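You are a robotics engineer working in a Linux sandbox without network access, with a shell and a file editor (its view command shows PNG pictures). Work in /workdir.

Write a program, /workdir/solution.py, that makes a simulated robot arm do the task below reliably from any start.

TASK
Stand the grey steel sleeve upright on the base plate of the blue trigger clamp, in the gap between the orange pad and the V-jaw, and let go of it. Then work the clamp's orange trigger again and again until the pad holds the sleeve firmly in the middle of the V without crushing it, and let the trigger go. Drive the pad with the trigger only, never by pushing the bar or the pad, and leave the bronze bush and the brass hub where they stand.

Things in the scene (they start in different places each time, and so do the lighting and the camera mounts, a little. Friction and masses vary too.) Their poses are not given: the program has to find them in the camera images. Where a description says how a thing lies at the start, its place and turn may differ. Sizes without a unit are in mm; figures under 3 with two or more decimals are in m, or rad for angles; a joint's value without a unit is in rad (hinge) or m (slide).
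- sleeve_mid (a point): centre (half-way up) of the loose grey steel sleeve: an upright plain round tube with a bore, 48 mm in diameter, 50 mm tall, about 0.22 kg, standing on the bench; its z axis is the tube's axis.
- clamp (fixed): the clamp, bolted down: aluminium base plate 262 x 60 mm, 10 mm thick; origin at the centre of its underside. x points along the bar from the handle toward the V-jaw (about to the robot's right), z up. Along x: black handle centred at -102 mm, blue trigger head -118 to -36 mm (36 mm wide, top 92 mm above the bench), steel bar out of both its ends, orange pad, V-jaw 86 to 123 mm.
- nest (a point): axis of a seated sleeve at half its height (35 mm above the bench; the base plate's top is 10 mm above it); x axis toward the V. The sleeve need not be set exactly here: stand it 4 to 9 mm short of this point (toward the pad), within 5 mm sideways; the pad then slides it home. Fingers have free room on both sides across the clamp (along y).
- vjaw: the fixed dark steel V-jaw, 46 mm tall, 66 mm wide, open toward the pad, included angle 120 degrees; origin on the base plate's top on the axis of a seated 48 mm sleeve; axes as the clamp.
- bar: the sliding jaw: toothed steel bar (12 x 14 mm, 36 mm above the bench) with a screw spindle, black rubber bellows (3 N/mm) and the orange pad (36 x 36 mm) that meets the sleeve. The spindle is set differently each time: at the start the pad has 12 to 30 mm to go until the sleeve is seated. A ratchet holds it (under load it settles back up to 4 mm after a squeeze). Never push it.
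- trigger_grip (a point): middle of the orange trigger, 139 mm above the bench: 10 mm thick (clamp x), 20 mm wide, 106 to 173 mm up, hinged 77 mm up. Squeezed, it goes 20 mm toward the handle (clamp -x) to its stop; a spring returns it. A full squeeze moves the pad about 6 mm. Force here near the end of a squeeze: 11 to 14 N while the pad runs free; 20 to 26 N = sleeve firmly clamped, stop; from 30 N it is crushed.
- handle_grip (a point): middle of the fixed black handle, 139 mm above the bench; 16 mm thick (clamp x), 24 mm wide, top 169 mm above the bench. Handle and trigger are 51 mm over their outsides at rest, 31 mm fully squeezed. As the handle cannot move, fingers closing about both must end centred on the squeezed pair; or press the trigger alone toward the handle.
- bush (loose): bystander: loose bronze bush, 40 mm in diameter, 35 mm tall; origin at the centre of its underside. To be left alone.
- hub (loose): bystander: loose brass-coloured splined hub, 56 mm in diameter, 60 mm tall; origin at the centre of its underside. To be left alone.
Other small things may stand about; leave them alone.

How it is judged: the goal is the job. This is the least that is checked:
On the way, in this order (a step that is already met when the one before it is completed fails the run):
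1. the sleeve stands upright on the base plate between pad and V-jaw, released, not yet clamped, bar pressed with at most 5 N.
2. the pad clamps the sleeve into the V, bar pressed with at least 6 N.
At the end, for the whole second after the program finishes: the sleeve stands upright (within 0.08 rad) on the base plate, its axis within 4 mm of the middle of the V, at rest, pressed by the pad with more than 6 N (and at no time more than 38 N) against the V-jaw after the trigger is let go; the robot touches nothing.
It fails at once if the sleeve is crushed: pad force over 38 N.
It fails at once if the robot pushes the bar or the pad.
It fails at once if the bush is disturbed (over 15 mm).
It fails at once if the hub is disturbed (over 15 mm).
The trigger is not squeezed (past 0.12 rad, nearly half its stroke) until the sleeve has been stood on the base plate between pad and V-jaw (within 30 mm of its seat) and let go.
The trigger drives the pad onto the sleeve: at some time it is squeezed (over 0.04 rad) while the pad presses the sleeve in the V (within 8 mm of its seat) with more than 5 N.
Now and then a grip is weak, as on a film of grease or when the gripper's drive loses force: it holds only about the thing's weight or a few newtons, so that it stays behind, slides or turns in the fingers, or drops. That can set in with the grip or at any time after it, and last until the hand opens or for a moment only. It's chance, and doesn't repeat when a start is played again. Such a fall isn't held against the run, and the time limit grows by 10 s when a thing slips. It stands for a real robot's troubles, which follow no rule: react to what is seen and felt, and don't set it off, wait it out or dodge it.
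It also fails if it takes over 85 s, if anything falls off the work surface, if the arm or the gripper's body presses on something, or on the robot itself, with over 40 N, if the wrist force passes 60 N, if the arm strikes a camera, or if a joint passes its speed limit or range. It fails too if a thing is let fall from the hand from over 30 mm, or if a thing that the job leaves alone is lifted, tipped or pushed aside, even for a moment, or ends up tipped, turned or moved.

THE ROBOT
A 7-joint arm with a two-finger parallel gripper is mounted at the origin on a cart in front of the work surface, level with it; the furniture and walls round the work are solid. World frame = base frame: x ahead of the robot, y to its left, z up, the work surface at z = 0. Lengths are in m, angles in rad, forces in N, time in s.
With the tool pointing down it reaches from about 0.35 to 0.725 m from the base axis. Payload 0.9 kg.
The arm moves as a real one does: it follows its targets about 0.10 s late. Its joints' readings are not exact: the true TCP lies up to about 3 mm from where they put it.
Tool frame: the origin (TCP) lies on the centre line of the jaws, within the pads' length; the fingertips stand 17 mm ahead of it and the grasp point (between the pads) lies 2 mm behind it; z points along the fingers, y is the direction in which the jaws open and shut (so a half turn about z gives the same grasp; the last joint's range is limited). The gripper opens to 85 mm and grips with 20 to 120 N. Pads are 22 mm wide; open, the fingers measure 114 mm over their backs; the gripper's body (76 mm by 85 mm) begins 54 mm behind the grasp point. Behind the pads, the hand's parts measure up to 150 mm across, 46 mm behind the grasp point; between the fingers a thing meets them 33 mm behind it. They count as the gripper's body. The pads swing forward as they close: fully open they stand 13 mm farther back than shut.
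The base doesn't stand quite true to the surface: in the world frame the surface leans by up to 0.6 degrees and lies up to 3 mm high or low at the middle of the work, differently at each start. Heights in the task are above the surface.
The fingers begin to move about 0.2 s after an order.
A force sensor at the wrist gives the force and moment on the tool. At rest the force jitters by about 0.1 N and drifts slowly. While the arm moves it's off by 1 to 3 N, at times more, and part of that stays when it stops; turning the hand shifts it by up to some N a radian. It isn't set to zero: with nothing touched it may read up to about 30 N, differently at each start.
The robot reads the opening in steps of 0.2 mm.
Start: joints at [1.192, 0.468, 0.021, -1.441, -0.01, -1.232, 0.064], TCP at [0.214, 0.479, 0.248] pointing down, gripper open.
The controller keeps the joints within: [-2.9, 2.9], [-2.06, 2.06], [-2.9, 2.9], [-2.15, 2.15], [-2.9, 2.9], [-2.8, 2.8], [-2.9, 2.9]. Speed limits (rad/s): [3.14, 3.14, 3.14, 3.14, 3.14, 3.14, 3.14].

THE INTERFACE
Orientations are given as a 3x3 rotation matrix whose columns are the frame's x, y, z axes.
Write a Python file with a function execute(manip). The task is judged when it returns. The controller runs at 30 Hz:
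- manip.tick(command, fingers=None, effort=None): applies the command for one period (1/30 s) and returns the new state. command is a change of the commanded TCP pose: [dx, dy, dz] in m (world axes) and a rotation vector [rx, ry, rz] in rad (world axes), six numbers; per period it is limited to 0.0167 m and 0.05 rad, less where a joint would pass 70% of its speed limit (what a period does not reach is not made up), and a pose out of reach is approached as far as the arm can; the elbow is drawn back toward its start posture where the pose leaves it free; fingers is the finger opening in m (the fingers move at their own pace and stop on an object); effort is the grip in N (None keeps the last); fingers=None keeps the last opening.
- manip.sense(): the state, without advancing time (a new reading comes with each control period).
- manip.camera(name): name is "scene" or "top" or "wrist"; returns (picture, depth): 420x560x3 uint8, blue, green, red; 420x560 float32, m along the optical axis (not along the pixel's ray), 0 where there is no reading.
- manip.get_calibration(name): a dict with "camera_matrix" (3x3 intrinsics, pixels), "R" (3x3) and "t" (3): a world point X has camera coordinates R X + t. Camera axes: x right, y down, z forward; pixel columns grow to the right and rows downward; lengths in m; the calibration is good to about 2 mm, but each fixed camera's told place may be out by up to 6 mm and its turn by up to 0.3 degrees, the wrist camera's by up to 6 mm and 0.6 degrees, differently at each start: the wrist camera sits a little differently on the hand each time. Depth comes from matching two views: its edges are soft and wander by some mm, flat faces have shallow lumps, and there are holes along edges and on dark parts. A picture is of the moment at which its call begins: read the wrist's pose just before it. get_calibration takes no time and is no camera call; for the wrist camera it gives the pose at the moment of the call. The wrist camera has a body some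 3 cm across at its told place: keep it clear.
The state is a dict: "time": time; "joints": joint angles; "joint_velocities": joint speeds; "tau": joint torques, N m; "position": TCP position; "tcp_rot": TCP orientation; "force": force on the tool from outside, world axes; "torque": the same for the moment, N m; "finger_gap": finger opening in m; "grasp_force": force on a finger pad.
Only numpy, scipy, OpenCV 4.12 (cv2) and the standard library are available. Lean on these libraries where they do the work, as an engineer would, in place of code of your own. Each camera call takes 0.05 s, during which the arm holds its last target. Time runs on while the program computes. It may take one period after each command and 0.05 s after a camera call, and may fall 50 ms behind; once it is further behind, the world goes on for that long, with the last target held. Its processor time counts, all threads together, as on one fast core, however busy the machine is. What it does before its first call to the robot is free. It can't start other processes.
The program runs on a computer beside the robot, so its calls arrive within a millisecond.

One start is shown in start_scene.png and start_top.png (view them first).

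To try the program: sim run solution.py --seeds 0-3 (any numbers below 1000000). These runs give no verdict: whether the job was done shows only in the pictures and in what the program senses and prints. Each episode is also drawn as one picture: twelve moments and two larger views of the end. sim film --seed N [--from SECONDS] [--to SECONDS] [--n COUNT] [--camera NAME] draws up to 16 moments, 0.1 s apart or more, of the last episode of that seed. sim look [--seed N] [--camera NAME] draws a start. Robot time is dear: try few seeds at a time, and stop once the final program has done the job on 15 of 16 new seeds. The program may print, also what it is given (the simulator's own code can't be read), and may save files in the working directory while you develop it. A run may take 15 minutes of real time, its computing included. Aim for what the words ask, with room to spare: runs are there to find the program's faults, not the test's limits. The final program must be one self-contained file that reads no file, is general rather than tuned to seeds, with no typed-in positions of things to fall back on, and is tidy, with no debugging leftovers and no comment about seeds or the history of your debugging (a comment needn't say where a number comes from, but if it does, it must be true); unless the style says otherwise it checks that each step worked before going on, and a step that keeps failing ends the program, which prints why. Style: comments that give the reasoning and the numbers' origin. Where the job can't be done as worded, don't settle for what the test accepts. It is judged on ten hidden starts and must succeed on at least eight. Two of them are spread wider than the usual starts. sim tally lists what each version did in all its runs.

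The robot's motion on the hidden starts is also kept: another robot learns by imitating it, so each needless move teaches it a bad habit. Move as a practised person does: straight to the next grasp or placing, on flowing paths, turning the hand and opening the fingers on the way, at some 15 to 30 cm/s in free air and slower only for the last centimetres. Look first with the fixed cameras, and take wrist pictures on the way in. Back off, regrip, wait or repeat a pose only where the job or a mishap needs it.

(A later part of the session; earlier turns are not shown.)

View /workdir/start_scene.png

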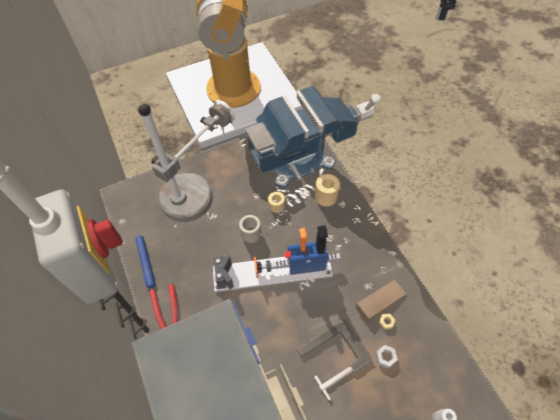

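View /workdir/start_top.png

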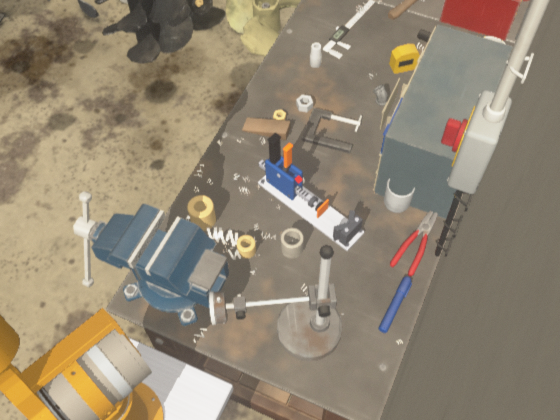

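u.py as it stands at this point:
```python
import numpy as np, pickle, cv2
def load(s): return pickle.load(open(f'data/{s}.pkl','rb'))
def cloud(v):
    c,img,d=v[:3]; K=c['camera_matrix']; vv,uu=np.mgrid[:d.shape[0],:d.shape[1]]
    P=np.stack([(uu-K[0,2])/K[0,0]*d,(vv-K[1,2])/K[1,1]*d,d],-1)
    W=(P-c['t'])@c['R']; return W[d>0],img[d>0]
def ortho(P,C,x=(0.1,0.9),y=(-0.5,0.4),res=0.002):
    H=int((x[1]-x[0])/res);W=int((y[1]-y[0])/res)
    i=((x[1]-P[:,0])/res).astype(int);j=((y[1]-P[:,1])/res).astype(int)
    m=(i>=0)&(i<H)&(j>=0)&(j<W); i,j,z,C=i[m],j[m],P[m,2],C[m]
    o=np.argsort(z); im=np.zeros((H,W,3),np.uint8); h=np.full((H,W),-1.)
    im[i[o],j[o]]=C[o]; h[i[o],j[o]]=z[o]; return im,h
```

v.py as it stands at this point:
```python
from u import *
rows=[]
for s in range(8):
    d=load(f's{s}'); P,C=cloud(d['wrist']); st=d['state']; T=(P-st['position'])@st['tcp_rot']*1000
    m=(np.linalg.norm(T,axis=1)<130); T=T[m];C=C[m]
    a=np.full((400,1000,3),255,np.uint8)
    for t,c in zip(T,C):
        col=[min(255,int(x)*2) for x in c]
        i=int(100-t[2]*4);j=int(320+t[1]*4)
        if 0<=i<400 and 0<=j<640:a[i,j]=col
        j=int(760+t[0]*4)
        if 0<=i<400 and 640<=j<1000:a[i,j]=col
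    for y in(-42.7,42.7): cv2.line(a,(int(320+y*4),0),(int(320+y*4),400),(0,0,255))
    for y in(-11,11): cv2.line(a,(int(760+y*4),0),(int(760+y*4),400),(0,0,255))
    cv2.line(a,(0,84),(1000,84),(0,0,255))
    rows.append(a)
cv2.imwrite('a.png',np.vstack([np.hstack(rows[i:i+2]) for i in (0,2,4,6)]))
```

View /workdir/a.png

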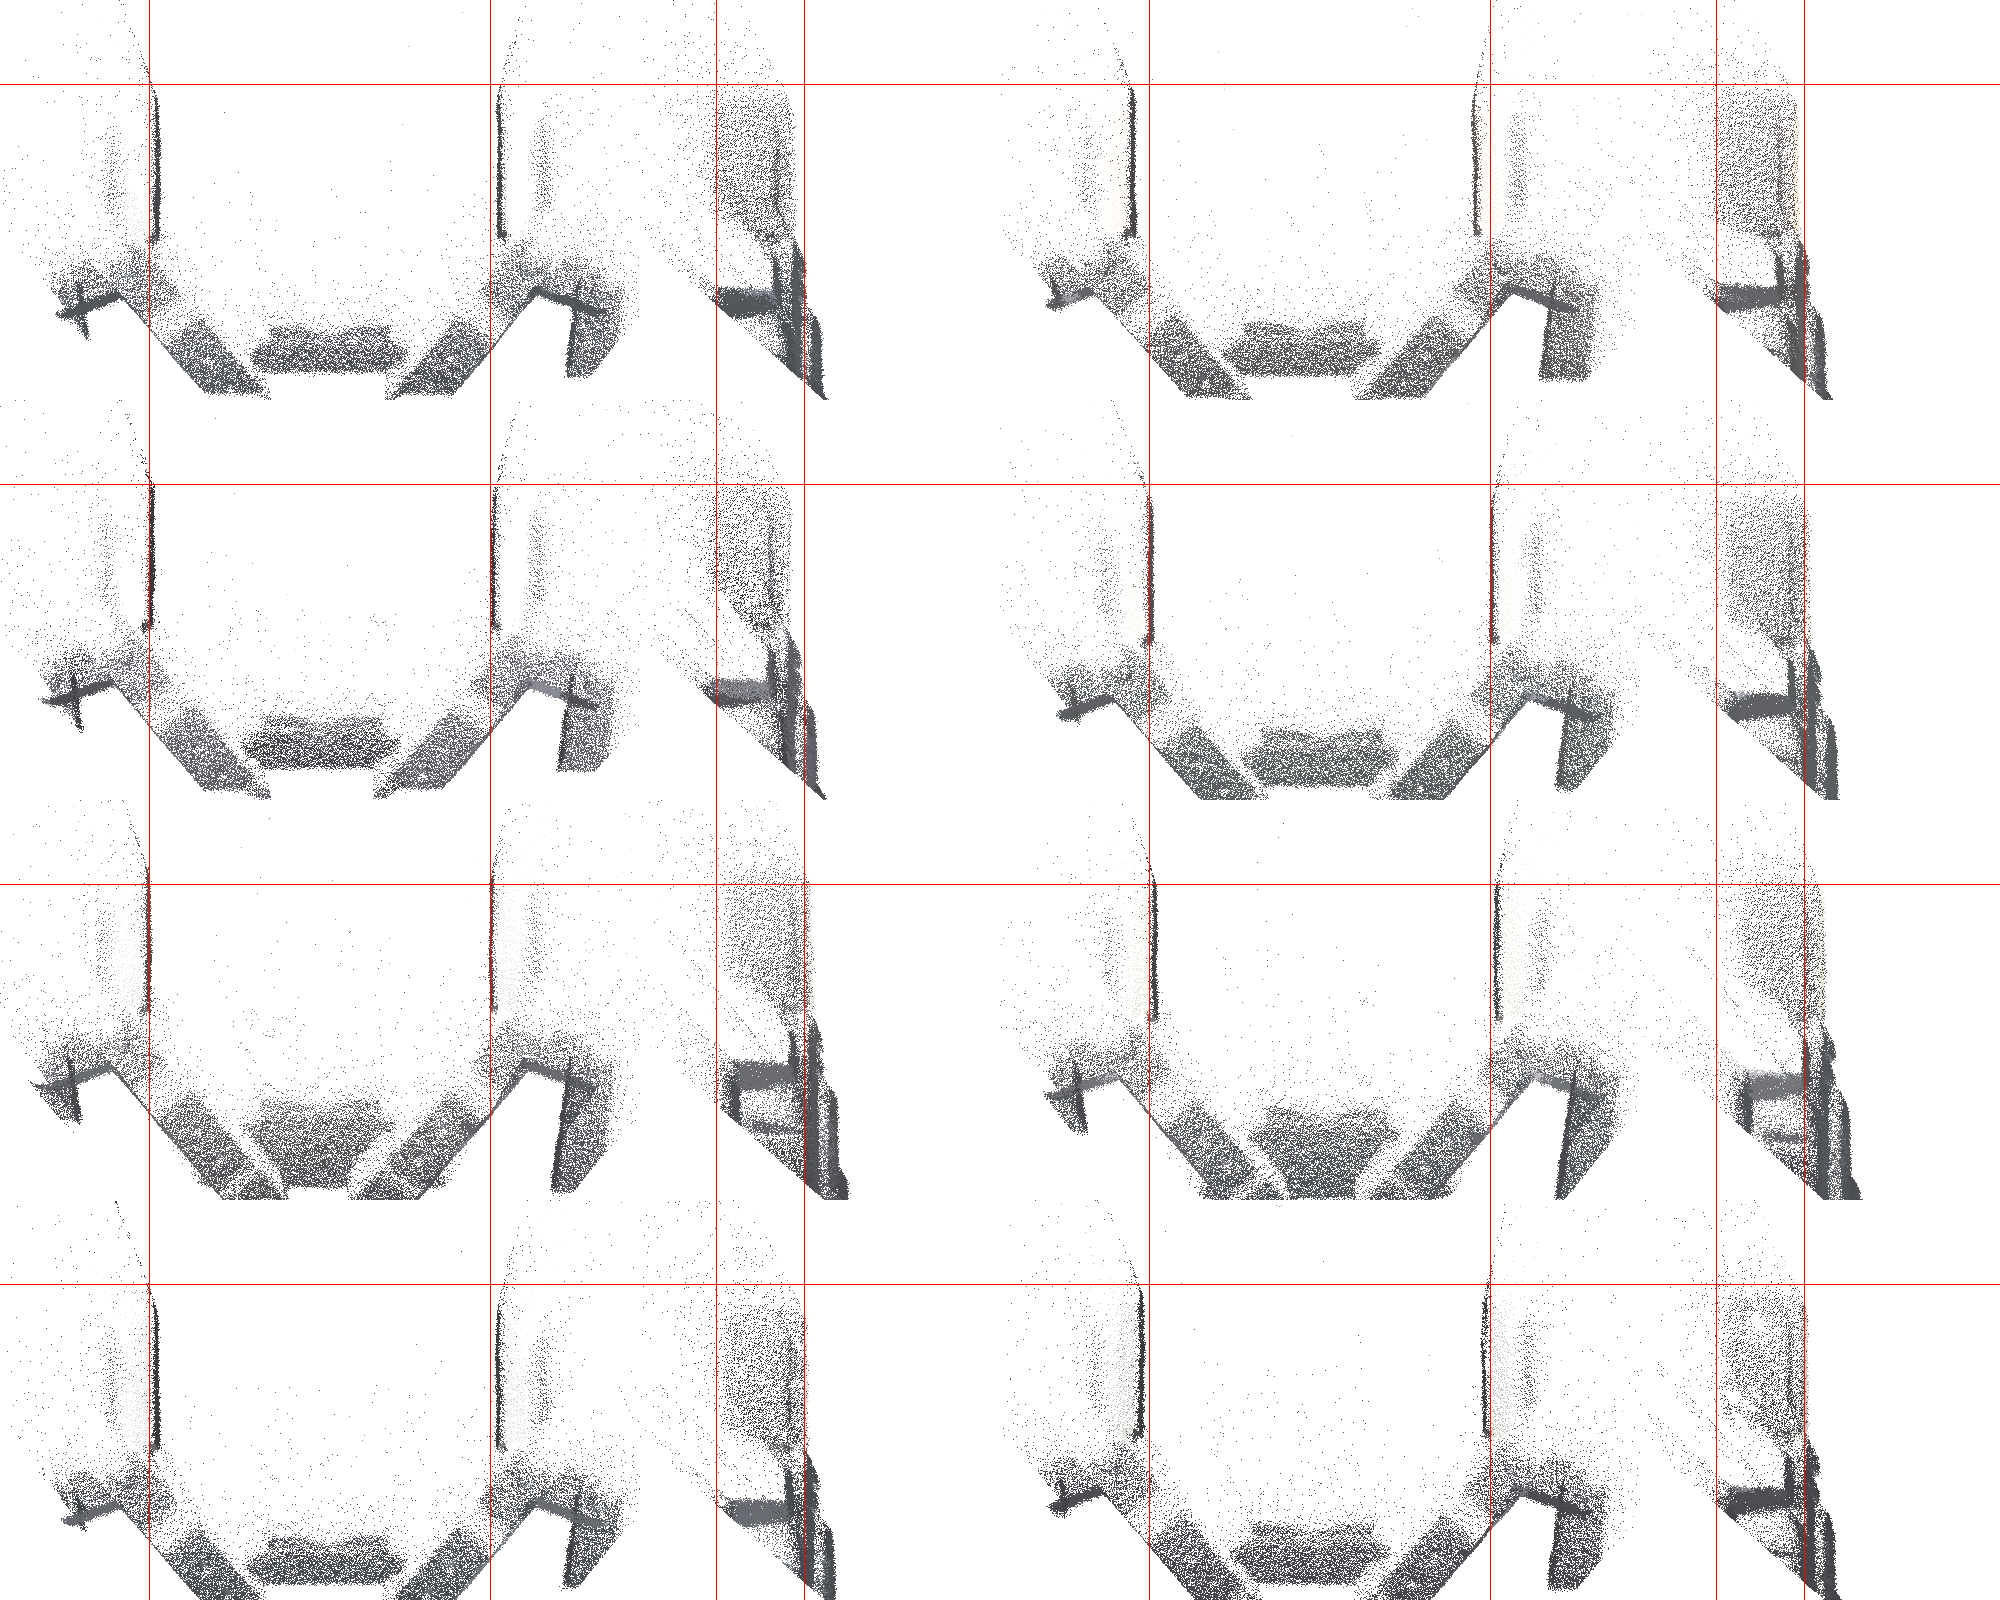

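```bash
cd /workdir; cat > v.py <<'E'
from u import *
for s in range(8):
    d=load(f's{s}')
    for n in('top','scene'):
        P,C=cloud(d[n]); H=cv2.cvtColor(C[None],cv2.COLOR_BGR2HSV)[0]
        w=(P[:,0]>.35)&(P[:,0]<.72)&(abs(P[:,1]+.06)<.24)
        b=w&(H[:,0]>100)&(H[:,0]<125)&(H[:,1]>110)&(P[:,2]>.03)&(P[:,2]<.1)
        o=w&(H[:,0]<19)&(H[:,0]>4)&(H[:,1]>140)&(P[:,2]>.11)
        p=w&(H[:,0]<19)&(H[:,0]>4)&(H[:,1]>140)&(P[:,2]<.06)
        y=w&(H[:,0]>=15)&(H[:,0]<35)&(H[:,1]>70)&(P[:,2]>.03)&(P[:,2]<.07)
        t=w&(abs(P[:,2])<.012)
        f=lambda m:f"{m.sum()} {np.percentile(H[m],[10,50,90],axis=0).T.astype(int).tolist()} {np.median(P[m],0).round(3)}"
        print(s,n,'\n blue',f(b),'\n trig',f(o),'\n pad',f(p),'\n yel',f(y),'\n bench',f(t))
    P,C=cloud(d['scene']);H=cv2.cvtColor(C[None],cv2.COLOR_BGR2HSV)[0]
    v=(P[:,0]<.35)&(P[:,0]>.24)&(abs(P[:,1]-.08)<.1)&(P[:,2]>.05)&(H[:,0]>80); print(' vise',f(v))
    v=(P[:,2]>.3)&(np.hypot(P[:,0]-.32,P[:,1]+.27)<.06); print(' post',np.median(P[v],0),P[v,2].max())
E
python3 v.py
```

```text
0 top 
 blue 691 [[106, 107, 108], [140, 152, 163], [101, 107, 180]] [ 0.583 -0.011  0.074] 
 trig 117 [[12, 13, 14], [195, 214, 225], [165, 169, 228]] [ 0.592 -0.018  0.139] 
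 pad 122 [[11, 13, 15], [172, 213, 226], [168, 171, 240]] [ 0.559 -0.107  0.036] 
 yel 729 [[19, 20, 27], [84, 110, 115], [149, 197, 246]] [ 0.415 -0.133  0.051] 
 bench 17986 [[16, 17, 19], [45, 51, 64], [132, 139, 158]] [ 0.542 -0.108  0.003]
0 scene 
 blue 98 [[109, 109, 110], [116, 125, 131], [136, 162, 175]] [ 0.587 -0.014  0.094] 
 trig 81 [[10, 10, 13], [152, 158, 166], [145, 152, 245]] [ 0.587 -0.016  0.156] 
 pad 30 [[10, 10, 12], [144, 154, 164], [177, 226, 236]] [ 0.551 -0.105  0.053] 
 yel 754 [[18, 18, 22], [85, 92, 97], [137, 199, 238]] [ 0.424 -0.132  0.053] 
 bench 13221 [[14, 16, 17], [43, 46, 58], [121, 128, 139]] [ 0.596 -0.129  0.009]
 vise 2897 [[101, 102, 104], [28, 43, 54], [70, 102, 120]] [0.323 0.053 0.144]
 post [ 0.32096786 -0.26850667  0.33283719] 0.35199172391414135
1 top 
 blue 833 [[106, 106, 107], [138, 148, 157], [97, 99, 167]] [0.538 0.047 0.075] 
 trig 50 [[12, 13, 15], [181, 214, 231], [159, 168, 243]] [0.565 0.047 0.128] 
 pad 38 [[11, 12, 16], [166, 194, 209], [143, 206, 246]] [ 0.6   -0.034  0.034] 
 yel 700 [[19, 20, 26], [97, 117, 125], [154, 225, 246]] [0.445 0.026 0.05 ] 
 bench 19424 [[16, 18, 20], [56, 64, 77], [131, 138, 159]] [ 0.527 -0.113  0.   ]
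1 scene 
 blue 339 [[106, 107, 107], [123, 132, 139], [84, 107, 160]] [0.569 0.038 0.072] 
 trig 132 [[10, 10, 13], [170, 181, 183], [154, 175, 245]] [0.565 0.036 0.14 ] 
 pad 106 [[10, 10, 11], [157, 180, 183], [171, 177, 233]] [ 0.61  -0.039  0.036] 
 yel 409 [[17, 18, 23], [91, 109, 112], [160, 217, 243]] [0.46  0.022 0.049] 
 bench 20609 [[15, 16, 18], [52, 61, 71], [121, 128, 154]] [ 0.553 -0.088 -0.005]
 vise 2446 [[94, 98, 100], [25, 38, 81], [65, 98, 113]] [0.321 0.057 0.135]
 post [ 0.32813201 -0.26929415  0.32537815] 0.34051128209746634
2 top 
 blue 733 [[106, 107, 108], [137, 149, 161], [81, 85, 131]] [0.62  0.058 0.077] 
 trig 84 [[11, 13, 16], [189, 217, 232], [136, 156, 244]] [0.638 0.057 0.139] 
 pad 68 [[11, 13, 15], [172, 211, 229], [136, 147, 237]] [ 0.636 -0.041  0.044] 
 yel 629 [[19, 20, 26], [90, 113, 119], [135, 227, 246]] [ 0.445 -0.264  0.05 ] 
 bench 17755 [[16, 17, 19], [52, 57, 69], [139, 157, 171]] [ 0.537 -0.11   0.003]
2 scene 
 blue 558 [[108, 108, 109], [125, 136, 147], [73, 79, 153]] [0.642 0.058 0.075] 
 trig 141 [[10, 10, 14], [163, 176, 180], [119, 134, 245]] [0.627 0.058 0.14 ] 
 pad 86 [[10, 10, 11], [158, 175, 180], [121, 136, 222]] [ 0.636 -0.037  0.041] 
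 yel 467 [[17, 19, 22], [86, 97, 103], [128, 227, 242]] [ 0.435 -0.259  0.047] 
 bench 20772 [[14, 15, 17], [37, 49, 58], [117, 125, 148]] [ 0.537 -0.079 -0.004]
 vise 2588 [[101, 102, 103], [37, 51, 86], [58, 99, 118]] [0.316 0.048 0.133]
 post [ 0.32124682 -0.26737396  0.323333  ] 0.33708607213292
3 top 
 blue 666 [[107, 108, 109], [141, 155, 166], [91, 97, 180]] [0.571 0.03  0.072] 
 trig 122 [[12, 12, 16], [201, 213, 229], [147, 151, 246]] [0.582 0.026 0.133] 
 pad 113 [[11, 12, 13], [178, 209, 223], [147, 152, 240]] [ 0.56  -0.059  0.038] 
 yel 572 [[18, 20, 25], [85, 103, 112], [136, 223, 246]] [0.448 0.005 0.049] 
 bench 18355 [[14, 16, 18], [43, 48, 62], [131, 139, 157]] [ 0.535 -0.116  0.001]
3 scene 
 blue 681 [[108, 108, 109], [128, 136, 148], [76, 78, 154]] [0.601 0.03  0.077] 
 trig 102 [[10, 10, 13], [166, 174, 180], [123, 130, 245]] [0.585 0.027 0.138] 
 pad 52 [[10, 10, 11], [151, 174, 180], [124, 175, 228]] [ 0.571 -0.059  0.042] 
 yel 503 [[18, 19, 22], [87, 95, 100], [117, 216, 238]] [0.461 0.001 0.048] 
 bench 19910 [[14, 16, 17], [36, 45, 55], [113, 120, 140]] [ 0.562 -0.096 -0.001]
 vise 2455 [[101, 102, 103], [39, 53, 88], [56, 100, 113]] [0.318 0.061 0.135]
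 post [ 0.32392921 -0.27220525  0.32389559] 0.3383300618824378
4 top 
 blue 568 [[105, 106, 107], [144, 157, 167], [89, 98, 209]] [ 0.613 -0.1    0.071] 
 trig 112 [[12, 13, 16], [189, 219, 233], [110, 149, 237]] [ 0.616 -0.1    0.138] 
 pad 123 [[12, 13, 16], [167, 217, 227], [147, 150, 229]] [ 0.566 -0.179  0.036] 
 yel 383 [[19, 20, 28], [80, 113, 118], [142, 161, 243]] [ 0.449 -0.114  0.044] 
 bench 20379 [[16, 18, 20], [38, 54, 65], [150, 158, 183]] [ 0.531 -0.084 -0.002]
4 scene 
 blue 167 [[107, 108, 108], [116, 128, 133], [136, 171, 197]] [ 0.622 -0.107  0.093] 
 trig 84 [[9, 11, 15], [145, 159, 164], [128, 221, 237]] [ 0.619 -0.103  0.153] 
 pad 13 [[11, 12, 13], [141, 145, 152], [169, 209, 223]] [ 0.564 -0.178  0.05 ] 
 yel 417 [[17, 18, 27], [74, 94, 98], [122, 134, 236]] [ 0.462 -0.113  0.054] 
 bench 8256 [[14, 15, 16], [51, 54, 66], [134, 140, 155]] [ 0.614 -0.037  0.01 ]
 vise 2845 [[100, 104, 107], [27, 55, 68], [63, 109, 124]] [0.324 0.063 0.144]
 post [ 0.3255181  -0.27135955  0.33358495] 0.3566171389375289
5 top 
 blue 693 [[106, 107, 108], [138, 154, 167], [73, 79, 197]] [ 0.607 -0.06   0.074] 
 trig 87 [[11, 12, 13], [206, 218, 235], [125, 141, 151]] [ 0.614 -0.068  0.135] 
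 pad 110 [[11, 12, 17], [159, 214, 229], [141, 146, 227]] [ 0.585 -0.146  0.034] 
 yel 655 [[18, 25, 30], [74, 102, 122], [127, 230, 244]] [ 0.474 -0.27   0.047] 
 bench 17346 [[15, 17, 18], [56, 63, 74], [147, 157, 174]] [ 0.536 -0.099  0.003]
5 scene 
 blue 729 [[107, 108, 109], [127, 136, 148], [69, 73, 189]] [ 0.637 -0.06   0.079] 
 trig 95 [[9, 10, 16], [161, 169, 182], [111, 120, 241]] [ 0.626 -0.069  0.147] 
 pad 15 [[11, 13, 14], [144, 162, 169], [177, 200, 229]] [ 0.59  -0.143  0.041] 
 yel 470 [[17, 19, 27], [75, 103, 107], [105, 155, 240]] [ 0.479 -0.267  0.042] 
 bench 19527 [[14, 15, 16], [48, 59, 67], [138, 146, 167]] [ 0.544 -0.092  0.002]
 vise 2746 [[99, 103, 105], [43, 71, 85], [48, 107, 126]] [0.321 0.064 0.137]
 post [ 0.32767357 -0.27344682  0.32627748] 0.34336904962127873
6 top 
 blue 220 [[108, 109, 110], [116, 137, 150], [103, 137, 168]] [0.469 0.069 0.089] 
 trig 78 [[10, 11, 14], [153, 175, 201], [121, 143, 226]] [0.483 0.06  0.128] 
 pad 38 [[10, 13, 17], [147, 177, 186], [147, 208, 227]] [ 0.514 -0.032  0.042] 
 yel 870 [[18, 21, 30], [74, 96, 103], [130, 203, 236]] [ 0.426 -0.143  0.051] 
 bench 16327 [[14, 16, 18], [40, 46, 60], [127, 134, 148]] [ 0.579 -0.115  0.006]
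6 scene 
 blue 137 [[109, 110, 110], [116, 127, 131], [132, 158, 171]] [0.485 0.063 0.092] 
 trig 131 [[9, 9, 16], [150, 157, 164], [144, 157, 240]] [0.485 0.057 0.147] 
 pad 69 [[9, 9, 14], [146, 149, 157], [154, 159, 221]] [ 0.517 -0.034  0.047] 
 yel 456 [[17, 18, 24], [74, 95, 98], [147, 170, 239]] [ 0.447 -0.141  0.045] 
 bench 18414 [[13, 14, 15], [42, 46, 55], [136, 143, 158]] [ 0.58  -0.091  0.004]
 vise 2669 [[104, 106, 108], [32, 54, 63], [76, 117, 129]] [0.323 0.063 0.138]
 post [ 0.33018834 -0.26877468  0.3311622 ] 0.3498417009985345
7 top 
 blue 554 [[106, 107, 109], [134, 154, 170], [68, 77, 172]] [ 0.558 -0.018  0.08 ] 
 trig 132 [[12, 13, 16], [186, 215, 229], [112, 123, 229]] [ 0.563 -0.017  0.147] 
 pad 140 [[12, 13, 16], [160, 211, 228], [126, 130, 218]] [ 0.512 -0.096  0.045] 
 yel 840 [[19, 21, 27], [85, 107, 116], [111, 217, 243]] [ 0.467 -0.256  0.049] 
 bench 18324 [[15, 17, 19], [46, 51, 66], [126, 134, 150]] [ 0.553 -0.111  0.004]
7 scene 
 blue 211 [[108, 109, 109], [118, 132, 138], [122, 164, 188]] [ 0.572 -0.015  0.089] 
 trig 52 [[10, 10, 16], [145, 154, 164], [120, 212, 242]] [ 0.562 -0.02   0.149] 
 pad 13 [[10, 13, 13], [144, 152, 157], [168, 215, 225]] [ 0.507 -0.091  0.04 ] 
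 yel 513 [[18, 21, 25], [75, 92, 99], [116, 225, 243]] [ 0.467 -0.254  0.047] 
 bench 20558 [[14, 16, 17], [41, 49, 61], [129, 138, 156]] [ 0.568 -0.093  0.001]
 vise 2547 [[98, 102, 104], [15, 37, 54], [63, 112, 125]] [0.313 0.042 0.146]
 post [ 0.32129783 -0.26859743  0.32190311] 0.3439861953587604
```

```bash
cd /workdir; cat > coarse.py <<'E'
import cv2
import numpy as np
from scipy import ndimage, optimize
from scipy.spatial.transform import Rotation

CELL = 0.004
AREA = np.array([[0.15, -0.50], [0.85, 0.40]])
SHAPE = tuple(np.round((AREA[1] - AREA[0]) / CELL).astype(int))

class View:
    def __init__(self, cal, image, depth):
        self.K, self.R = cal["camera_matrix"], cal["R"]
        self.eye = -self.R.T @ cal["t"]
        self.image, self.depth = image, depth
    def project(self, X):
        c = (X - self.eye) @ self.R.T @ self.K.T
        return c[..., :2] / c[..., 2:]
    def cloud(self, step=1):
        v, u = np.nonzero(self.depth[::step, ::step] > 0)
        v, u = v * step, u * step
        rays = np.c_[u, v, np.ones(len(u))] @ (np.linalg.inv(self.K).T @ self.R)
        hsv = cv2.cvtColor(self.image, cv2.COLOR_BGR2HSV)
        return self.eye + rays * self.depth[v, u, None], hsv[v, u]

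def levelled(view):
    P, hsv = view.cloud()
    keep = np.all((P[:, :2] > AREA[0]) & (P[:, :2] < AREA[1] - CELL), axis=1) & (P[:, 2] > -0.03)
    P, hsv = P[keep], hsv[keep]
    B = P[(P[:, 2] < 0.025) & (P[:, 0] > 0.3)][::7]
    A = np.c_[B[:, :2], np.ones(len(B))]
    plane = np.array([0, 0, np.median(B[:, 2])])
    for band in (0.010, 0.006, 0.005):
        on = np.abs(B[:, 2] - A @ plane) < band
        plane = np.linalg.lstsq(A[on], B[on, 2], rcond=None)[0]
    P[:, 2] -= P[:, :2] @ plane[:2] + plane[2]
    return P, hsv

def tally(P):
    i = ((P[:, :2] - AREA[0]) / CELL).astype(int)
    return np.bincount(np.ravel_multi_index(i.T, SHAPE), minlength=np.prod(SHAPE)).reshape(SHAPE).astype(np.float32)
def peak(s):
    return AREA[0] + (np.array(np.unravel_index(np.argmax(s), SHAPE)) + 0.5) * CELL
def ring(a, b):
    n = int(b / CELL) + 1
    r = CELL * np.hypot(*np.mgrid[-n:n + 1, -n:n + 1])
    return ((r >= a) & (r <= b)).astype(np.float32)
def count(m, a, b): return cv2.filter2D(m, -1, ring(a, b), borderType=cv2.BORDER_CONSTANT)

def survey(views):
    P, hsv = map(np.concatenate, zip(*map(levelled, views)))
    h, (hue, sat, val) = P[:, 2], hsv.T
    blue = (hue > 100) & (hue < 120) & (sat > 100) & (h > 0.04) & (h < 0.10)
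    orange = (hue > 4) & (hue < 18) & (sat > 130)
    trig = orange & (h > 0.11) & (h < 0.18)
    t = peak(count(tally(P[trig]), 0, 0.015) * count(tally(P[blue]), 0, 0.045))
    r = np.linalg.norm(P[:, :2] - t, axis=1)
    t = np.median(P[trig & (r < 0.025), :2], axis=0)
    pad = peak(count(tally(P[orange & (h > 0.02) & (h < 0.06) & (r > 0.06) & (r < 0.13)]), 0, 0.02))
    pad = P[orange & (h > 0.02) & (h < 0.06) & (np.linalg.norm(P[:, :2] - pad, axis=1) < 0.025), :2].mean(0)
    d = (pad - t) / np.linalg.norm(pad - t)
    o = t + 0.064 * d
    brass = (hue > 14) & (hue < 36) & (sat > 85)
    every = tally(P)
    share = lambda m, a, b: count(tally(P[m]), a, b) / (count(every, a, b) + 5)
    score = share((h > 0.035) & (h < 0.057), 0.017, 0.025) - share(h > 0.035, 0.031, 0.040) - share(h > 0.04, 0, 0.010) - share(brass & (h > 0.02), 0, 0.028)
    return o, np.arctan2(d[1], d[0]), peak(score), score
E
cat > v.py <<'E'
from u import *
import coarse as c, time
ims=[]
for s in range(8):
    d=load(f's{s}'); V=[c.View(*d[n]) for n in('top','scene')]
    t=time.time();o,yaw,sl,sc=c.survey(V); t=time.time()-t
    i=np.unravel_index(sc.argmax(),sc.shape); s2=sc.copy(); s2[i[0]-8:i[0]+8,i[1]-8:i[1]+8]=-1
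    print(s,o.round(3),np.degrees(yaw).round(1),sl,sc.max(),s2.max(),c.peak(s2),t)
    im=V[0].image.copy(); R=np.array([[np.cos(yaw),np.sin(yaw)],[-np.sin(yaw),np.cos(yaw)]])
    q=np.c_[np.array([[-.131,-.03],[.131,-.03],[.131,.03],[-.131,.03]])@R+o,[.01]*4]
    cv2.polylines(im,[V[0].project(q).round().astype(np.int32)],True,(0,255,0))
    a=np.linspace(0,6.28,20);q=np.c_[sl[0]+.024*np.cos(a),sl[1]+.024*np.sin(a),0*a+.05]
    cv2.polylines(im,[V[0].project(q).round().astype(np.int32)],True,(0,0,255))
    ims.append(im[100:330,170:410])
cv2.imwrite('a.png',cv2.resize(np.vstack([np.hstack(ims[i:i+4]) for i in (0,4)]),None,fx=2,fy=2))
E
python3 v.py
```

View /workdir/a.png

```text
0 [ 0.568 -0.077] -110.2 [0.232 0.298] 0.2857143 0.2641986 [0.484 0.038] 0.7788183689117432
1 [ 0.595 -0.016] -61.8 [ 0.556 -0.158] 0.40104413 0.25 [ 0.152 -0.186] 0.5294837951660156
2 [ 0.634 -0.007] -86.4 [ 0.516 -0.022] 0.2706746 0.17872341 [ 0.152 -0.118] 0.397385835647583
3 [ 0.569 -0.036] -102.6 [ 0.408 -0.162] 0.39772728 0.20988849 [0.16  0.086] 0.6535296440124512
4 [ 0.583 -0.155] -123.0 [0.56  0.042] 0.33672258 0.279021 [0.16  0.098] 0.4912412166595459
5 [ 0.596 -0.127] -112.8 [ 0.484 -0.054] 0.6053343 0.43269232 [0.156 0.098] 0.4249086380004883
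6 [ 0.504 -0.003] -72.0 [ 0.516 -0.25 ] 0.4168111 0.19318181 [0.372 0.23 ] 0.4107964038848877
7 [ 0.528 -0.072] -123.1 [0.44  0.022] 0.40917414 0.2857143 [0.256 0.338] 0.2019658088684082
```

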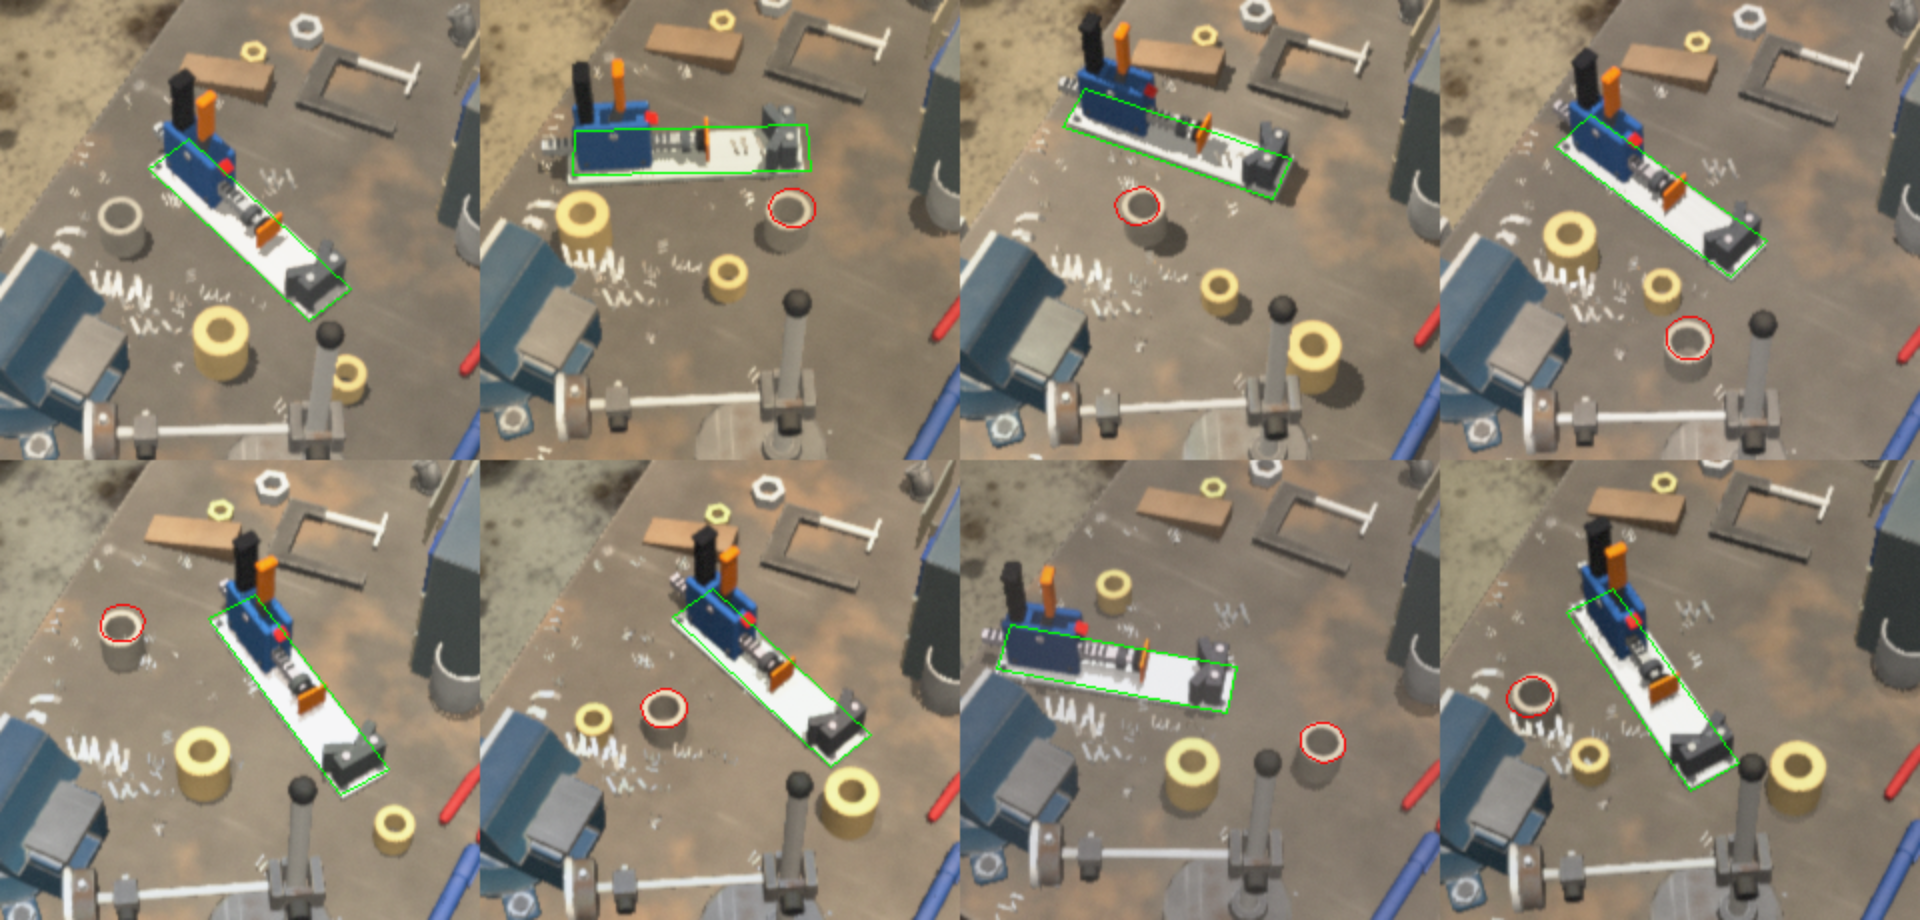

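```bash
cd /workdir; cat > explore.py <<'E'
import pickle,time
def down(yaw):
    c,s=np.cos(yaw),np.sin(yaw); return np.array([[c,s,0],[s,-c,0],[0,0,-1.]])
def execute(manip):
    tag=time.time_ns()
    get=lambda n:(manip.get_calibration(n),)+tuple(manip.camera(n))
    st=manip.sense(); D={'state':st}
    for n in('top','scene','wrist'): D[n]=get(n)
    o,yaw,sl,sc=survey([View(*D[n]) for n in('top','scene')])
    print(tag,o,yaw,sl,manip.sense()['time'])
    cur=[st['position'].copy(),st['tcp_rot'].copy()]; log=[]; pics=[]
    def tick(d,f=None):
        s=manip.tick(d,f); log.append((cur[0].copy(),s)); return s
    def pic():
        s=manip.sense(); pics.append((s,get('wrist')))
    def go(p,y,T,at=()):
        p0,R0=cur[0].copy(),cur[1].copy(); rv=Rotation.from_matrix(down(y)@R0.T).as_rotvec(); n=int(T*30); a0=0
        for i in range(1,n+1):
            u=i/n; a=u*u*(3-2*u); cur[0]=p0+(p-p0)*a; tick(np.r_[(p-p0)*(a-a0),rv*(a-a0)]); a0=a
            if i in [int(x*n) for x in at]: pic()
        cur[1]=down(y)
        for i in range(12): s=tick(np.zeros(6))
        print(np.round((s['position']-p)*1000,2),s['joints'].round(2),s['force'].round(1)); pic()
    d=np.array([np.cos(yaw),np.sin(yaw)]); Y=yaw+np.pi
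    go(np.r_[sl,.26],Y,3,(.7,)); go(np.r_[sl,.11],Y,1.5,(.5,)); go(np.r_[sl,.22],Y,1)
    n=o+.07*d
    go(np.r_[n,.22],Y,1.5); go(np.r_[n,.12],Y,1.5,(.5,)); go(np.r_[n,.24],Y,1)
    h=o-.095*d
    go(np.r_[h,.24],Y-np.pi/2,2.2,(.6,)); go(np.r_[h,.2],Y-np.pi/2,1)
    D.update(log=log,pics=pics,o=o,yaw=yaw,sl=sl); pickle.dump(D,open(f'data/e_{o[0]:.2f}.pkl','wb'))
E
cat coarse.py explore.py > ex.py; sim run ex.py --seeds 1; sim run ex.py --seeds 5; ls data pics
```

```text
seed 1: ran (18.07 s, 0.12 s of it while the program computed)
  peaks (forces smoothed over 0.04 s; joint_speed as a share of its limit): {'wrist_N': 1.91, 'joint_speed': 0.42}
  printed:
    1799217372743186512 [ 0.59562617 -0.01746722] -1.0682986812453499 [ 0.556 -0.158] 0.275
    [0.28 0.59 0.52] [-0.23  0.58  0.   -1.21  0.   -1.35 -2.3 ] [ 3.3 -8.  -5.3]
    [0.01 0.06 0.31] [-0.23  0.72  0.01 -1.44 -0.01 -0.99 -2.29] [ 3.  -8.3 -4.8]
    [0.19 0.28 0.43] [-0.25  0.6   0.04 -1.3  -0.02 -1.24 -2.28] [ 3.3 -8.2 -5.2]
    [0.25 0.65 0.5 ] [-0.13  0.73  0.1  -1.07 -0.07 -1.35 -2.11] [ 2.8 -8.3 -5. ]
    [0.2  0.31 0.57] [-0.12  0.81  0.08 -1.21 -0.07 -1.12 -2.11] [ 3.5 -8.3 -4.8]
    [-0.01  0.39  0.18] [-0.13  0.71  0.12 -1.03 -0.08 -1.4  -2.11] [ 3.  -8.3 -4.7]
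    [0.16 0.94 0.8 ] [ 0.26  0.57 -0.15 -1.31  0.09 -1.26 -0.39] [ -0.3 -11.6  -5.2]
    [ 0.06  0.25 -1.05] [ 0.22  0.59 -0.08 -1.4   0.05 -1.16 -0.37] [ -0.4 -11.5  -4.7]
seed 1 drawn, picture: /workdir/pics/film_9_1.png
1 run
seed 5: ran (18.1 s, 0.15 s of it while the program computed)
  peaks (forces smoothed over 0.04 s; joint_speed as a share of its limit): {'wrist_N': 1.52, 'joint_speed': 0.36}
  printed:
    1799217453432935227 [ 0.59609574 -0.12542258] -1.9978876280401188 [ 0.484 -0.05 ] 0.3
    [ 0.91  0.57 -0.03] [ 0.07  0.42 -0.16 -1.51  0.07 -1.22 -1.25] [  2.7 -13.9  -2.7]
    [ 0.06  0.6  -0.02] [ 0.02  0.58 -0.09 -1.73  0.07 -0.83 -1.25] [  3.2 -14.   -2.7]
    [0.25 0.28 0.32] [ 0.    0.43 -0.07 -1.6   0.03 -1.11 -1.21] [  2.6 -13.7  -2.8]
    [0.61 0.43 0.23] [-0.29  0.65  0.03 -1.21 -0.01 -1.28 -1.41] [  2.7 -13.7  -2.4]
    [ 0.01 -0.04  0.37] [-0.29  0.74  0.03 -1.36 -0.03 -1.04 -1.4 ] [  2.9 -13.8  -2.7]
    [0.09 0.31 0.24] [-0.31  0.63  0.07 -1.19 -0.04 -1.33 -1.39] [  2.8 -13.9  -2.8]
    [0.6  1.25 0.71] [ 0.02  0.76 -0.08 -0.97  0.05 -1.42  0.38] [  4.9 -15.2  -2.8]
    [ 0.07  0.28 -1.08] [-0.01  0.76 -0.   -1.07  0.   -1.31  0.41] [  5.  -15.1  -2.3]
seed 5 drawn, picture: /workdir/pics/film_10_5.png
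1 run
data:
e_0.60.pkl
s0.pkl
s1.pkl
s2.pkl
s3.pkl
s4.pkl
s5.pkl
s6.pkl
s7.pkl

pics:
film_10_5.png
film_9_1.png
look_1.png
```

```bash
cd /workdir; mv data/e_0.60.pkl data/e5.pkl; cat > v.py <<'E'
from u import *
D=load('e5')
ims=[p[1][1] for p in D['pics']]
print(len(ims))
cv2.imwrite('a.png',np.vstack([np.hstack(ims[i:i+3]) for i in (0,3,6,9)]))
E
python3 v.py
```

View /workdir/a.png

View /workdir/pics/film_10_5.png

```text
12
```

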